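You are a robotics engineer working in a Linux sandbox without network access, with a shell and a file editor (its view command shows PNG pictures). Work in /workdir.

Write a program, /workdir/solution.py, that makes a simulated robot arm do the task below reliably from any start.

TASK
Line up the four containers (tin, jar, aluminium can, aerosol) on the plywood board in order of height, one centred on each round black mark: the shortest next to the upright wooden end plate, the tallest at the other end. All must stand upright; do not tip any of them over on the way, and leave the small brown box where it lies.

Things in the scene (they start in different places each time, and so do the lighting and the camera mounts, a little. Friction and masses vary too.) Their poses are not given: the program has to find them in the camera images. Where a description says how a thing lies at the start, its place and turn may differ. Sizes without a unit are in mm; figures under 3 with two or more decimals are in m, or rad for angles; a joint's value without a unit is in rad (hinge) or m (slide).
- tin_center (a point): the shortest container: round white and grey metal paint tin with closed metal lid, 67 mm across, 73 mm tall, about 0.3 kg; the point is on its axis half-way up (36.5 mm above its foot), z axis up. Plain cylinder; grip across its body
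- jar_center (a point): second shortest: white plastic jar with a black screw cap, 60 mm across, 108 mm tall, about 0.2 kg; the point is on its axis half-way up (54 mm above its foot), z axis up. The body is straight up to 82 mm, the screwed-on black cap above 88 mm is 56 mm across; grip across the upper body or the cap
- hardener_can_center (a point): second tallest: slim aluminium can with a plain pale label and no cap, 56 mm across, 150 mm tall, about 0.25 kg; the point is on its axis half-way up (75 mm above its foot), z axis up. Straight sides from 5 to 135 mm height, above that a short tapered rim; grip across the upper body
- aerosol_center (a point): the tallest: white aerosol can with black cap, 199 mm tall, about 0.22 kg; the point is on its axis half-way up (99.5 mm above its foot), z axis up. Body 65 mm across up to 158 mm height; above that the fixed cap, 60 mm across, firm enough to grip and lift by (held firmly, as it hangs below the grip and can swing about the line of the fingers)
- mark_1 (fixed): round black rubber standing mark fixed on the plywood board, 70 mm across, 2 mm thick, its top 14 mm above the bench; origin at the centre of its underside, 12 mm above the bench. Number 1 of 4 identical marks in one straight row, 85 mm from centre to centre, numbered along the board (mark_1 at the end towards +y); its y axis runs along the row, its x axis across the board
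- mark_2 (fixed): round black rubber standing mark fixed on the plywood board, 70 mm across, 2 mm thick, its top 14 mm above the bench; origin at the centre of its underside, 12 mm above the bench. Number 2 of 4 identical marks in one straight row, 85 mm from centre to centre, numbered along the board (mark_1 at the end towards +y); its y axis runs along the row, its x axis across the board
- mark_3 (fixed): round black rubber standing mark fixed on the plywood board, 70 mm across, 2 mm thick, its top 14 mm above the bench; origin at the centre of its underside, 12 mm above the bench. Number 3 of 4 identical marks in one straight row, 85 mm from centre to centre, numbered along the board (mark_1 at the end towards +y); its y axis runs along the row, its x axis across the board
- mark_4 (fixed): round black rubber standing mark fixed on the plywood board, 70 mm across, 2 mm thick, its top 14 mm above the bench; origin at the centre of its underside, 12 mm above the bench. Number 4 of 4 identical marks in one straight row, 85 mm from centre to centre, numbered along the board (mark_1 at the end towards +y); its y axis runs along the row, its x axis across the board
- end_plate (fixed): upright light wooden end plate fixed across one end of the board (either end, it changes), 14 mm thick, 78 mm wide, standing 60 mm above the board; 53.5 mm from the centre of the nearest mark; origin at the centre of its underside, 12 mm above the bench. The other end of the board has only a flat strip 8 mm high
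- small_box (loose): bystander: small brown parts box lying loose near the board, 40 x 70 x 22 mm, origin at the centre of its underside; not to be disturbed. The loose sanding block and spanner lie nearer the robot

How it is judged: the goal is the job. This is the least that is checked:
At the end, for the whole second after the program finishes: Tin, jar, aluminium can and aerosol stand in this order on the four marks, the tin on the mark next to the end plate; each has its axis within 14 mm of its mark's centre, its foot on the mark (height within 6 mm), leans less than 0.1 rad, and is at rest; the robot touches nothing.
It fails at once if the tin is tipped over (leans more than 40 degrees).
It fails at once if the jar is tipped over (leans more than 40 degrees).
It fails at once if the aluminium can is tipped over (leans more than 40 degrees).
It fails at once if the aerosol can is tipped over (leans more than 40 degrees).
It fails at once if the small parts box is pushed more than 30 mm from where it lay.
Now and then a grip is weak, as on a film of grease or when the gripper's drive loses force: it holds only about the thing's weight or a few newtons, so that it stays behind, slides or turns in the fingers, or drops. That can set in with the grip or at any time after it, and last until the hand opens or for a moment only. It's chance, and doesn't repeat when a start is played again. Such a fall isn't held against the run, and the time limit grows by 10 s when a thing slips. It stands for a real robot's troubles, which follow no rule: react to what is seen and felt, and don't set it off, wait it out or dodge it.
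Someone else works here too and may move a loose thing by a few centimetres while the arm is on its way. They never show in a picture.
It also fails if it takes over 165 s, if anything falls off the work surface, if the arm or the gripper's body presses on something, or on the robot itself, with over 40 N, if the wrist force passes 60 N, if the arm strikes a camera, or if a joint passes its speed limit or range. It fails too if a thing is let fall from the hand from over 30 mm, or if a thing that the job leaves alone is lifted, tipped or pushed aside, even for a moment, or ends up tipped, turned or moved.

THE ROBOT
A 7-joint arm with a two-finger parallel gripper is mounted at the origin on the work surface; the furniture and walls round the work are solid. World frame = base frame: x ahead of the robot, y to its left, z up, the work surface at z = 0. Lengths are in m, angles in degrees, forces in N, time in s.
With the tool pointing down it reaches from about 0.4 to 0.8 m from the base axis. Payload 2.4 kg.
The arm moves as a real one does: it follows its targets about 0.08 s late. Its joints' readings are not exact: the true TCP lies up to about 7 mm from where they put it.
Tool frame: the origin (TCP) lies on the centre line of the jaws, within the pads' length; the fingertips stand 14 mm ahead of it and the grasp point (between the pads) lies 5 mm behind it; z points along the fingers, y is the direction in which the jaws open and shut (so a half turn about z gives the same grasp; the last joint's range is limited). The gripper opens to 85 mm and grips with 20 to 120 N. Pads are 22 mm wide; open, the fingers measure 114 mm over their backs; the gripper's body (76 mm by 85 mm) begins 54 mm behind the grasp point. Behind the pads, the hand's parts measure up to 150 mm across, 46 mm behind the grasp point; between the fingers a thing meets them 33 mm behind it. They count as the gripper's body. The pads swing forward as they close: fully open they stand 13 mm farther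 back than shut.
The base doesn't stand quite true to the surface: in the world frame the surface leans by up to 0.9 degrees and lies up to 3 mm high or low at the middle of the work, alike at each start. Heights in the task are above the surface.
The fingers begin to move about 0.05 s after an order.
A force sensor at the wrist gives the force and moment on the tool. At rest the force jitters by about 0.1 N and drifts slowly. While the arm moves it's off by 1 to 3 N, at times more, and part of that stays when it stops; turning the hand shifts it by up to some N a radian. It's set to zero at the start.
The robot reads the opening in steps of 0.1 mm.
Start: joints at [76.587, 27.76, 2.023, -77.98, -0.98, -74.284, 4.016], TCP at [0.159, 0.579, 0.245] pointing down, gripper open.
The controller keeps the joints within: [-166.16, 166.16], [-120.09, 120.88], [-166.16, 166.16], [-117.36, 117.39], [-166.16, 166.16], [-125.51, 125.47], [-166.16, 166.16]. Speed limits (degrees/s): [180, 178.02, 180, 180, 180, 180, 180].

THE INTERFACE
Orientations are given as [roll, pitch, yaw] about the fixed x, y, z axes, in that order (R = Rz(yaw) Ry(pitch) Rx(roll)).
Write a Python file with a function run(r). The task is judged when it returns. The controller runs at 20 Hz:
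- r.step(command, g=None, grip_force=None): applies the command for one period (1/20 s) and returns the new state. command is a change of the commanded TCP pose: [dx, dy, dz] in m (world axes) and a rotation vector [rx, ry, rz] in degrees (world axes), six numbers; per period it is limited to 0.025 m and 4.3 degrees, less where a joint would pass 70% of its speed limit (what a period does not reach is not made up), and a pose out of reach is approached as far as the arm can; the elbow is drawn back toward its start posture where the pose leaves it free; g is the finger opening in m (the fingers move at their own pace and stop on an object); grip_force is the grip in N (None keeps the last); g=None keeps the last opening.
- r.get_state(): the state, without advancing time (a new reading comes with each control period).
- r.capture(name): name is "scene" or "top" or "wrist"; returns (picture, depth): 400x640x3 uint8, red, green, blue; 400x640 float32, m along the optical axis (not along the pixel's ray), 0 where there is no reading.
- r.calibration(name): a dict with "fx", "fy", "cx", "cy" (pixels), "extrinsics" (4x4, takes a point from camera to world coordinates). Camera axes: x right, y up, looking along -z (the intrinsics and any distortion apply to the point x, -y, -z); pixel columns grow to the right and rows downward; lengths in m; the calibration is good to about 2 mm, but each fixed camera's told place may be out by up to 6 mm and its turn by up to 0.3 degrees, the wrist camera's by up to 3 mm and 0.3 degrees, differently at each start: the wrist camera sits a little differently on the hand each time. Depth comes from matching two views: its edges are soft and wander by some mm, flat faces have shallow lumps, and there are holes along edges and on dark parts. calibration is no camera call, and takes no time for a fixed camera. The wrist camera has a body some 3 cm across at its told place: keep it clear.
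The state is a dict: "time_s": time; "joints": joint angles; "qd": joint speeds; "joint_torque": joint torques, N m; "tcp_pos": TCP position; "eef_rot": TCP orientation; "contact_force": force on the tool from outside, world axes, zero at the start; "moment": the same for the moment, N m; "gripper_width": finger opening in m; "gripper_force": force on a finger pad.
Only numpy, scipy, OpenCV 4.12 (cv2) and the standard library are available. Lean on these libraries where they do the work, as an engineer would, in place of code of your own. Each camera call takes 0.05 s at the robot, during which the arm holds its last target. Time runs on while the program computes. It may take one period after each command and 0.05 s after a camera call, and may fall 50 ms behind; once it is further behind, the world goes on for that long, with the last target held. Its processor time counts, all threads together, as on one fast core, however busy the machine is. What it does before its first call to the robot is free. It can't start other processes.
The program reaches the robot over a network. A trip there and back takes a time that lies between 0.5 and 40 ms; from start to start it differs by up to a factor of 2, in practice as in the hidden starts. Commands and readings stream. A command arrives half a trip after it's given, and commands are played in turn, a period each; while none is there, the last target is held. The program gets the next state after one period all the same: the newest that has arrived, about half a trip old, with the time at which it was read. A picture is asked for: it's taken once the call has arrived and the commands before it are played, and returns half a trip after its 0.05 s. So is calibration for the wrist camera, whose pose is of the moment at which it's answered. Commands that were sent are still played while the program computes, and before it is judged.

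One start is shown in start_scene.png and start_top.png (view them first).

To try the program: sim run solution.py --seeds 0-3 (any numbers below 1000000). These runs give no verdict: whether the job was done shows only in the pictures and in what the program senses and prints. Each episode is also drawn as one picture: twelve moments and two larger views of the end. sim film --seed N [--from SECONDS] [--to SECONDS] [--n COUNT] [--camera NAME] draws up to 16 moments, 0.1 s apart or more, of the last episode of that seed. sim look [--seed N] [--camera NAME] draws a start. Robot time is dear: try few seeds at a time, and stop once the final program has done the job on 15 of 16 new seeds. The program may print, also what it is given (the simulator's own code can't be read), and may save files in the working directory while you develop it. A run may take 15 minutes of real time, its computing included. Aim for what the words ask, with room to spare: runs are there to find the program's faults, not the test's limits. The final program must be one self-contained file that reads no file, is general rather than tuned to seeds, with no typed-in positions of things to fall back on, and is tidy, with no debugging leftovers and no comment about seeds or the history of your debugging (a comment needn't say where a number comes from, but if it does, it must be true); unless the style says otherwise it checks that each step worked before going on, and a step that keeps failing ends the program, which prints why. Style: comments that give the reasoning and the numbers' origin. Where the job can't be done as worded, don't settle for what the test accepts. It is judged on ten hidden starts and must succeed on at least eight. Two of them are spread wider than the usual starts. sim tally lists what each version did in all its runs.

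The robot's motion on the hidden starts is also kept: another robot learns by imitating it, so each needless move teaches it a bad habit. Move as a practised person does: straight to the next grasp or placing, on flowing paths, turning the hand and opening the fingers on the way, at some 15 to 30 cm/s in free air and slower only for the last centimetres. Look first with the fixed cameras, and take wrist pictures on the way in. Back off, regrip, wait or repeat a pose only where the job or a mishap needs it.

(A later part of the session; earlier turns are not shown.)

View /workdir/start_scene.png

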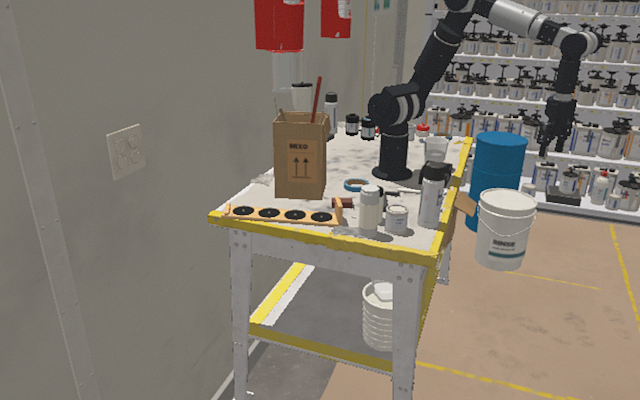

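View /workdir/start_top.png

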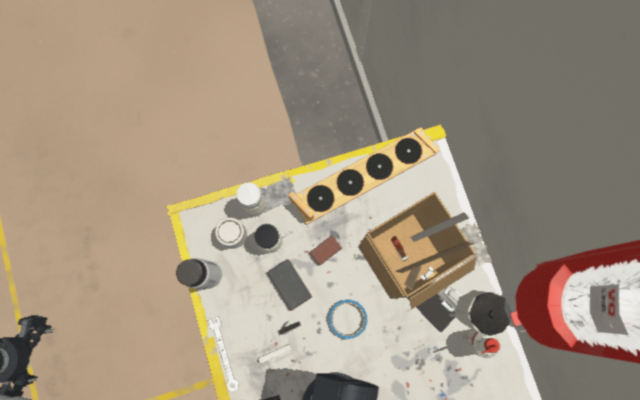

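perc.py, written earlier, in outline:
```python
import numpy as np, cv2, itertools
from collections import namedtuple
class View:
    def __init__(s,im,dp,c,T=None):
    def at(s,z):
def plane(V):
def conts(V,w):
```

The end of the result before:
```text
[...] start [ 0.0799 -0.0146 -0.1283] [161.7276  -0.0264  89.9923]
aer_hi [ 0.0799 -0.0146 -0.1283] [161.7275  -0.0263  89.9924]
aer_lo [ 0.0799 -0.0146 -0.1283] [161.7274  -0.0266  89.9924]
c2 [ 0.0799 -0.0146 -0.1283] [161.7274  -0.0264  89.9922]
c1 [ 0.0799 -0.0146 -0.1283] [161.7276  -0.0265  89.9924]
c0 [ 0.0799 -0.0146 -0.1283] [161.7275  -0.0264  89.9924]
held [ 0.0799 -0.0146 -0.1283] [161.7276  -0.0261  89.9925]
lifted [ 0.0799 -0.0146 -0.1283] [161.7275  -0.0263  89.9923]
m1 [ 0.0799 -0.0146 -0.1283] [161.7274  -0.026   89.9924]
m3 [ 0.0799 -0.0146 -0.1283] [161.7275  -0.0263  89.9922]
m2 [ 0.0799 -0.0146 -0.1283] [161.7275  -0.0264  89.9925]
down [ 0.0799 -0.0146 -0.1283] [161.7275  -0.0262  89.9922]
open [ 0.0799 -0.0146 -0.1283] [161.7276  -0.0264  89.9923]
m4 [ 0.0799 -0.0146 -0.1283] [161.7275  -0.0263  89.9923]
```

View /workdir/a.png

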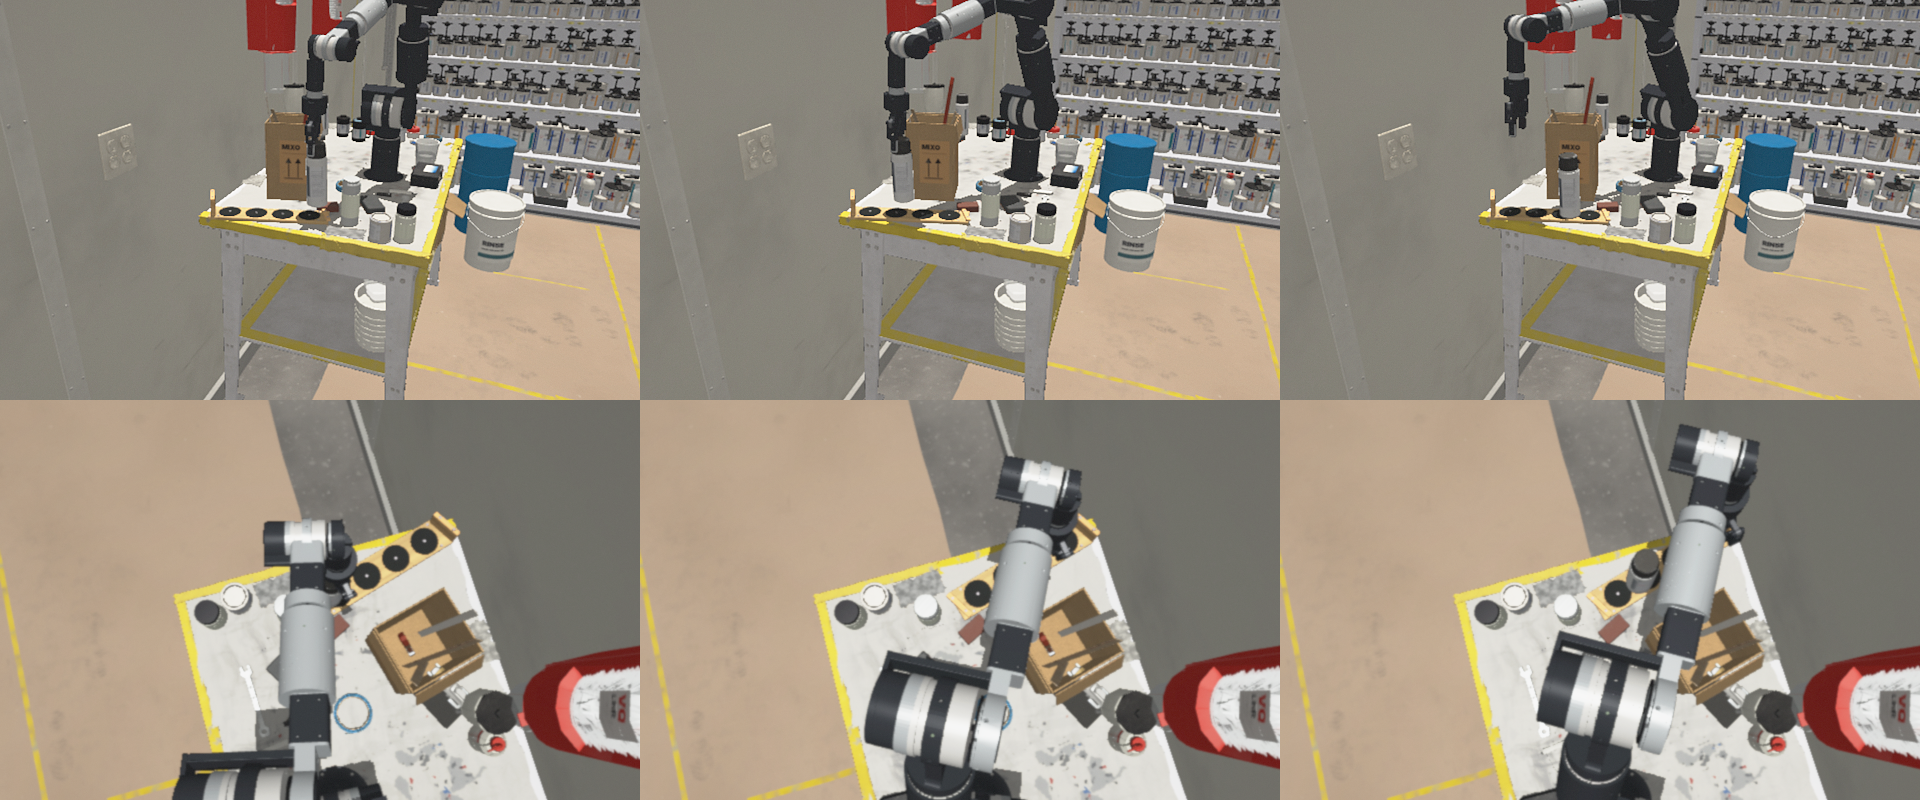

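```bash
cd /workdir; cat > v5.py <<'E'
from perc import *
import pickle,time
from scipy.spatial.transform import Rotation as Rot
np.set_printoptions(precision=1,suppress=True,linewidth=200)
log,pics=pickle.load(open('ex.pkl','rb'))
def pose(s):
    T=np.eye(4);T[:3,:3]=Rot.from_euler('xyz',s['eef_rot'],degrees=True).as_matrix();T[:3,3]=s['tcp_pos'];return T
cal=pics[0]['cal']; X=np.linalg.inv(pose(pics[0]['s2']))@cal['extrinsics']
def disc(V,E,z,c,r,search,cell=.001):
    n=int((search+r+.008)/cell); g=np.arange(-n,n+1)*cell
    P=np.stack([*np.meshgrid(c[0]+g,c[1]+g,indexing='ij'),np.full((2*n+1,)*2,z)],-1)
    Q=(P-V.T[:3,3])@V.T[:3,:3]
    u=V.c['cx']+V.c['fx']*Q[...,0]/-Q[...,2]; v=V.c['cy']-V.c['fy']*Q[...,1]/-Q[...,2]
    G=cv2.remap(E,u.astype('f4'),v.astype('f4'),cv2.INTER_LINEAR)
    m=int((r+.007)/cell); k=np.arange(-m,m+1)*cell; d=np.hypot(*np.meshgrid(k,k))
    K=np.clip((r-d)/.003,-1,1)*(d<r+.007); K=(K/abs(K).sum()).astype('f4')
    S=cv2.matchTemplate(G,K,cv2.TM_CCORR); i,j=np.unravel_index(S.argmax(),S.shape)
    return np.array([c[0]+g[i+m],c[1]+g[j+m]]),S.max()
Vt=View(*pics[1]['pic'],pics[1]['cal']); w=plane(Vt); C=[c[0] for c in conts(Vt,w)]; print(np.array(C)*1e3)
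for p in pics:
    if p['n']!='wrist' or p['tag']=='start': continue
    s0,s1=p['s0'],p['s1']
    for back in ((0,.05) if p['tag']=='mv' else (0,)):
        f=1-back/(s1['time_s']-s0['time_s'])
        s=dict(tcp_pos=s0['tcp_pos']*(1-f)+s1['tcp_pos']*f,eef_rot=s1['eef_rot'].copy()); s['eef_rot'][2]=s0['eef_rot'][2]*(1-f)+s1['eef_rot'][2]*f
        V=View(*p['pic'],cal,pose(s)@X); Z=V.P[...,2]; o='%7s %.2f '%(p['tag'],back)
        if p['i']<199:
          for K,c in zip(KINDS,C):
            k=V.ok&(np.linalg.norm(V.P[...,:2]-c[:2],axis=2)<.04)&(abs(Z-c[2])<.012)
            if k.sum()<200: o+=' '*36; continue
            z=np.median(Z[k]); E=np.where(V.ok,np.where(abs(Z-z)<.003,1,np.where(Z<z,-1,0)),0).astype('f4')
            xy,sc=disc(V,E,z,c,K.top_radius,.04); o+=' %s %s %.1f %.2f |'%(K.name,xy*1e3,z*1e3,sc)
        if p['i']>190 and p['tag']!='m4':
            c=s['tcp_pos']; k=V.ok&(np.linalg.norm(V.P[...,:2]-c[:2],axis=2)<.018)&(abs(Z-c[2]-.015)<.025); z=np.median(Z[k])
            E=np.where(V.ok,np.where(abs(Z-z)<.003,1,np.where(Z<z,-1,0)),0).astype('f4')
            xy,sc=disc(V,E,z,c,.03,.015); o+=' held %s %.2f'%(pose(s)[:3,:3].T@(np.r_[xy,z]-c)*1e3,sc)
        for m in ([.49,-.005],[.53,-.08],[.57,-.155],[.61,-.23]):
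            k=V.ok&(np.linalg.norm(V.P[...,:2]-m,axis=2)<.035)&(abs(Z-.014)<.012)
            if k.sum()<300: continue
            z=np.median(Z[k]); I=V.im.astype('f4'); 
            dark=(I.max(2)<75)&(I[...,0]-I[...,2]<18)
            E=np.where(V.ok&(Z>z+.01),0,np.where(dark,1,-1)).astype('f4')
            xy,sc=disc(V,E,z,m,.035,.025); o+=' M %s %.1f %.2f'%(xy*1e3,z*1e3,sc)
        print(o)
# hand shape
for tag in ('start','lifted'):
  p=[p for p in pics if p['tag']==tag][0]; V=View(*p['pic'],cal,X); P=V.P[V.ok&(V.dp<.2)]*1e3
  P=P[abs(P[:,1])>31]
  for z in range(20,-70,-5):
    Q=P[(P[:,2]<z)&(P[:,2]>z-5)]
    if len(Q)>20: print(tag,z,len(Q),np.percentile(Q[:,0],[2,98]),np.percentile(Q[:,1],[1,99]))
p=[p for p in pics if p['tag']=='m4'][0]
for p in pics:
  if p['tag'] in('m3','m4','c2') and p['n']=='wrist': cv2.imwrite('w_%s.png'%p['tag'],p['pic'][0][...,::-1]); print(p['pic'][0][40:200:8,335].tolist())
E
python3 v5.py
```

```text
[[487.  206.5  70.1]
 [434.5 283.2 108.3]
 [440.3 102.4 150. ]
 [335.3 280.2 199.2]]
     mv 0.00  tin [492.  210.5] 72.2 0.57 | jar [437.5 291.2] 111.7 0.84 |                                     aer [338.3 284.2] 203.8 0.83 |
     mv 0.05  tin [485.  216.5] 70.7 0.57 | jar [431.5 297.2] 110.1 0.84 |                                     aer [332.3 293.2] 202.2 0.83 |
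     mv 0.00  tin [490.  212.5] 72.0 0.79 | jar [436.5 292.2] 111.5 0.91 | can [442.3 111.4] 142.7 0.20 | aer [336.3 286.2] 203.7 0.84 |
     mv 0.05  tin [484.  217.5] 70.7 0.80 | jar [432.5 298.2] 110.3 0.91 | can [436.3 117.4] 142.0 0.19 | aer [332.3 293.2] 202.5 0.84 |
 aer_hi 0.00  tin [487.  218.5] 70.5 0.89 | jar [431.5 298.2] 110.2 0.91 | can [438.3 114.4] 150.4 0.62 | aer [332.3 292.2] 202.5 0.84 |
 aer_lo 0.00  tin [473.  240.5] 71.3 0.64 | jar [432.5 298.2] 110.5 0.92 |                                     aer [333.3 292.2] 202.7 0.84 |
     mv 0.00  tin [483.  223.5] 67.9 0.90 | jar [441.5 281.2] 107.0 0.95 | can [447.3  96.4] 147.6 0.94 | aer [343.3 276.2] 199.4 0.80 | M [539. -95.] 7.5 0.54
     mv 0.05  tin [474.  239.5] 71.2 0.90 | jar [432.5 297.2] 110.4 0.95 | can [438.3 112.4] 150.9 0.94 | aer [333.3 291.2] 202.8 0.80 | M [488.  -7.] 12.9 0.44 M [531. -78.] 11.5 0.54
     c2 0.00  tin [476.  240.5] 72.0 0.90 |                                     can [440.3 113.4] 151.5 0.96 |                                     M [490.  -5.] 12.7 0.96 M [534. -78.] 11.0 0.96 M [ 578. -150.] 9.5 0.77
     mv 0.00  tin [473.  247.5] 71.6 0.57 | jar [432.5 313.2] 111.0 0.75 | can [440.3 130.4] 151.2 0.95 |                                     M [490.  10.] 11.8 0.68 M [534. -62.] 10.2 0.96
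     mv 0.05  tin [474.  240.5] 71.6 0.94 | jar [433.5 297.2] 111.1 0.75 | can [440.3 113.4] 151.1 0.95 |                                     M [490.  -6.] 12.2 0.68 M [534. -78.] 10.6 0.95
     c1 0.00  tin [474.  239.5] 71.6 0.88 | jar [432.5 298.2] 111.0 0.89 | can [440.3 116.4] 145.4 0.19 | aer [334.3 292.2] 203.3 0.85 |
     mv 0.00  tin [479.  232.5] 71.6 0.92 | jar [437.5 291.2] 111.0 0.91 | can [444.3 107.4] 151.0 0.34 | aer [339.3 285.2] 203.2 0.83 | M [495. -13.] 12.2 0.28
     mv 0.05  tin [474.  240.5] 71.6 0.92 | jar [432.5 298.2] 111.1 0.91 | can [440.3 114.4] 151.0 0.34 | aer [334.3 291.2] 203.3 0.83 | M [490.  -6.] 12.2 0.28
     c0 0.00  tin [475.  240.5] 72.0 0.96 | jar [433.5 297.2] 111.5 0.92 | can [439.3 114.4] 151.3 0.48 | aer [333.3 291.2] 197.6 0.09 | M [491.  -5.] 12.5 0.58 M [534. -77.] 11.2 0.55
   held 0.00                                      jar [433.5 299.2] 110.7 0.83 |                                     aer [331.3 292.2] 203.1 0.76 | held [ 12.6   1.5 -24.4] 0.77
 lifted 0.00  held [ 11.7   1.  -24.4] 0.76 M [532. -79.] 10.4 0.48
     m1 0.00  held [ 11.7   1.  -24.4] 0.76 M [ 622. -223.] 7.7 0.60
     mv 0.00  held [ 12.5   1.4 -24.4] 0.77 M [493. -11.] 12.6 0.34
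     mv 0.05  held [ 12.5   1.5 -24.4] 0.77 M [489.  -3.] 13.4 0.34 M [ 622. -225.] 6.9 0.30
     mv 0.00  held [ 11.6   1.  -24.4] 0.76 M [495. -13.] 12.9 0.81
     mv 0.05  held [ 11.6   1.1 -24.4] 0.77 M [490.  -4.] 12.9 0.81
     mv 0.00  held [ 12.6   1.5 -24.3] 0.76 M [496. -13.] 12.9 0.96 M [539. -84.] 10.7 0.24
     mv 0.05  held [ 12.6   1.5 -24.3] 0.76 M [490.  -4.] 12.8 0.96 M [533. -75.] 11.5 0.24
     m3 0.00  held [ 12.6   1.5 -24.3] 0.76 M [491.  -5.] 12.8 0.23 M [534. -76.] 11.6 0.94
     m2 0.00  held [ 12.6   1.5 -24.3] 0.76 M [490.  -4.] 13.1 0.94
   down 0.00  held [ 12.5   1.5 -24.5] 0.76 M [490.  -4.] 13.4 0.92
   open 0.00  held [ 13.1   2.8 -28.5] 0.83 M [490.  -4.] 13.3 0.92
     m4 0.00  M [534. -78.] 11.4 0.50 M [ 578. -149.] 9.9 0.98 M [ 622. -222.] 7.9 0.97
start 15 27 [-48.9   2. ] [-120.3   80.8]
start 10 56 [-42.3   4.5] [-75.6  90.6]
start 5 83 [-56.3   7.7] [-101.1   95.5]
start 0 244 [-25.9  10. ] [-62.8  64.8]
start -5 573 [-21.   10.5] [-58.4  71.1]
start -10 713 [-17.3  10.6] [-69.8  64.2]
start -15 869 [-16.2  10.7] [-76.6  59.5]
start -20 1021 [-10.8  10.7] [-65.4  58.9]
start -25 1061 [-10.8  10.8] [-64.7  66.3]
start -30 1106 [-10.1  10.8] [-71.3  69.1]
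start -35 1252 [-8.7 10.9] [-78.6  74. ]
start -40 956 [ 1.4 13. ] [-75.8  73.1]
start -45 2770 [ 5.4 13. ] [-72.5  70.5]
start -50 6145 [-4.3 12.8] [-71.7  68.2]
start -55 2755 [-0.9 16.4] [-72.   67.8]
start -60 2347 [ 7.6 17.1] [-71.5  62.3]
start -65 1774 [10.6 17.2] [-70.3  40.9]
lifted 10 46 [-53.7   8.4] [-93.7 115.3]
lifted 5 85 [-39.8  10.7] [-53.3  84.9]
lifted 0 175 [-33.   10.6] [-60.2  96.6]
lifted -5 256 [-28.2  11. ] [-53.8  87.8]
lifted -10 302 [-26.4  11.9] [-55.3  84.1]
lifted -15 351 [-36.4  10.9] [-54.2  86.9]
lifted -20 357 [-28.8  11. ] [-77.6  82.7]
lifted -25 446 [-22.7  10.9] [-59.4  78.2]
lifted -30 663 [-19.7  12.8] [-63.7  73. ]
lifted -35 1618 [-13.8  13.2] [-57.8  68. ]
lifted -40 3685 [-10.6  12.8] [-57.6  61.9]
lifted -45 5401 [-9.2 12. ] [-58.3  61.6]
lifted -50 1951 [-1.2 13. ] [-62.   63.3]
lifted -55 2133 [ 3.9 16.3] [-62.1  63.1]
lifted -60 2048 [ 6.7 16.2] [-62.   61.4]
lifted -65 579 [10.1 12.6] [-62.6  58. ]
[[223, 221, 217], [219, 218, 214], [104, 103, 101], [112, 110, 108], [117, 116, 112], [114, 111, 108], [109, 108, 105], [110, 109, 105], [112, 111, 108], [114, 111, 108], [114, 113, 109], [133, 134, 124], [137, 138, 129], [108, 109, 109], [112, 113, 112], [121, 122, 122], [119, 121, 119], [117, 118, 117], [117, 118, 118], [120, 120, 120]]
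[[89, 79, 67], [57, 61, 59], [34, 36, 35], [33, 36, 35], [35, 36, 36], [112, 107, 111], [35, 35, 36], [33, 33, 33], [35, 35, 35], [36, 37, 36], [122, 122, 120], [122, 120, 120], [122, 123, 121], [121, 120, 119], [119, 119, 117], [123, 124, 122], [123, 123, 122], [130, 130, 129], [47, 47, 47], [43, 42, 43]]
[[58, 61, 60], [58, 60, 57], [127, 109, 80], [124, 106, 79], [47, 43, 38], [34, 36, 36], [36, 36, 35], [36, 35, 34], [45, 44, 45], [33, 35, 34], [41, 43, 43], [57, 59, 57], [34, 34, 35], [121, 104, 78], [125, 107, 80], [34, 35, 35], [34, 34, 34], [34, 34, 33], [32, 33, 33], [59, 60, 58]]
```

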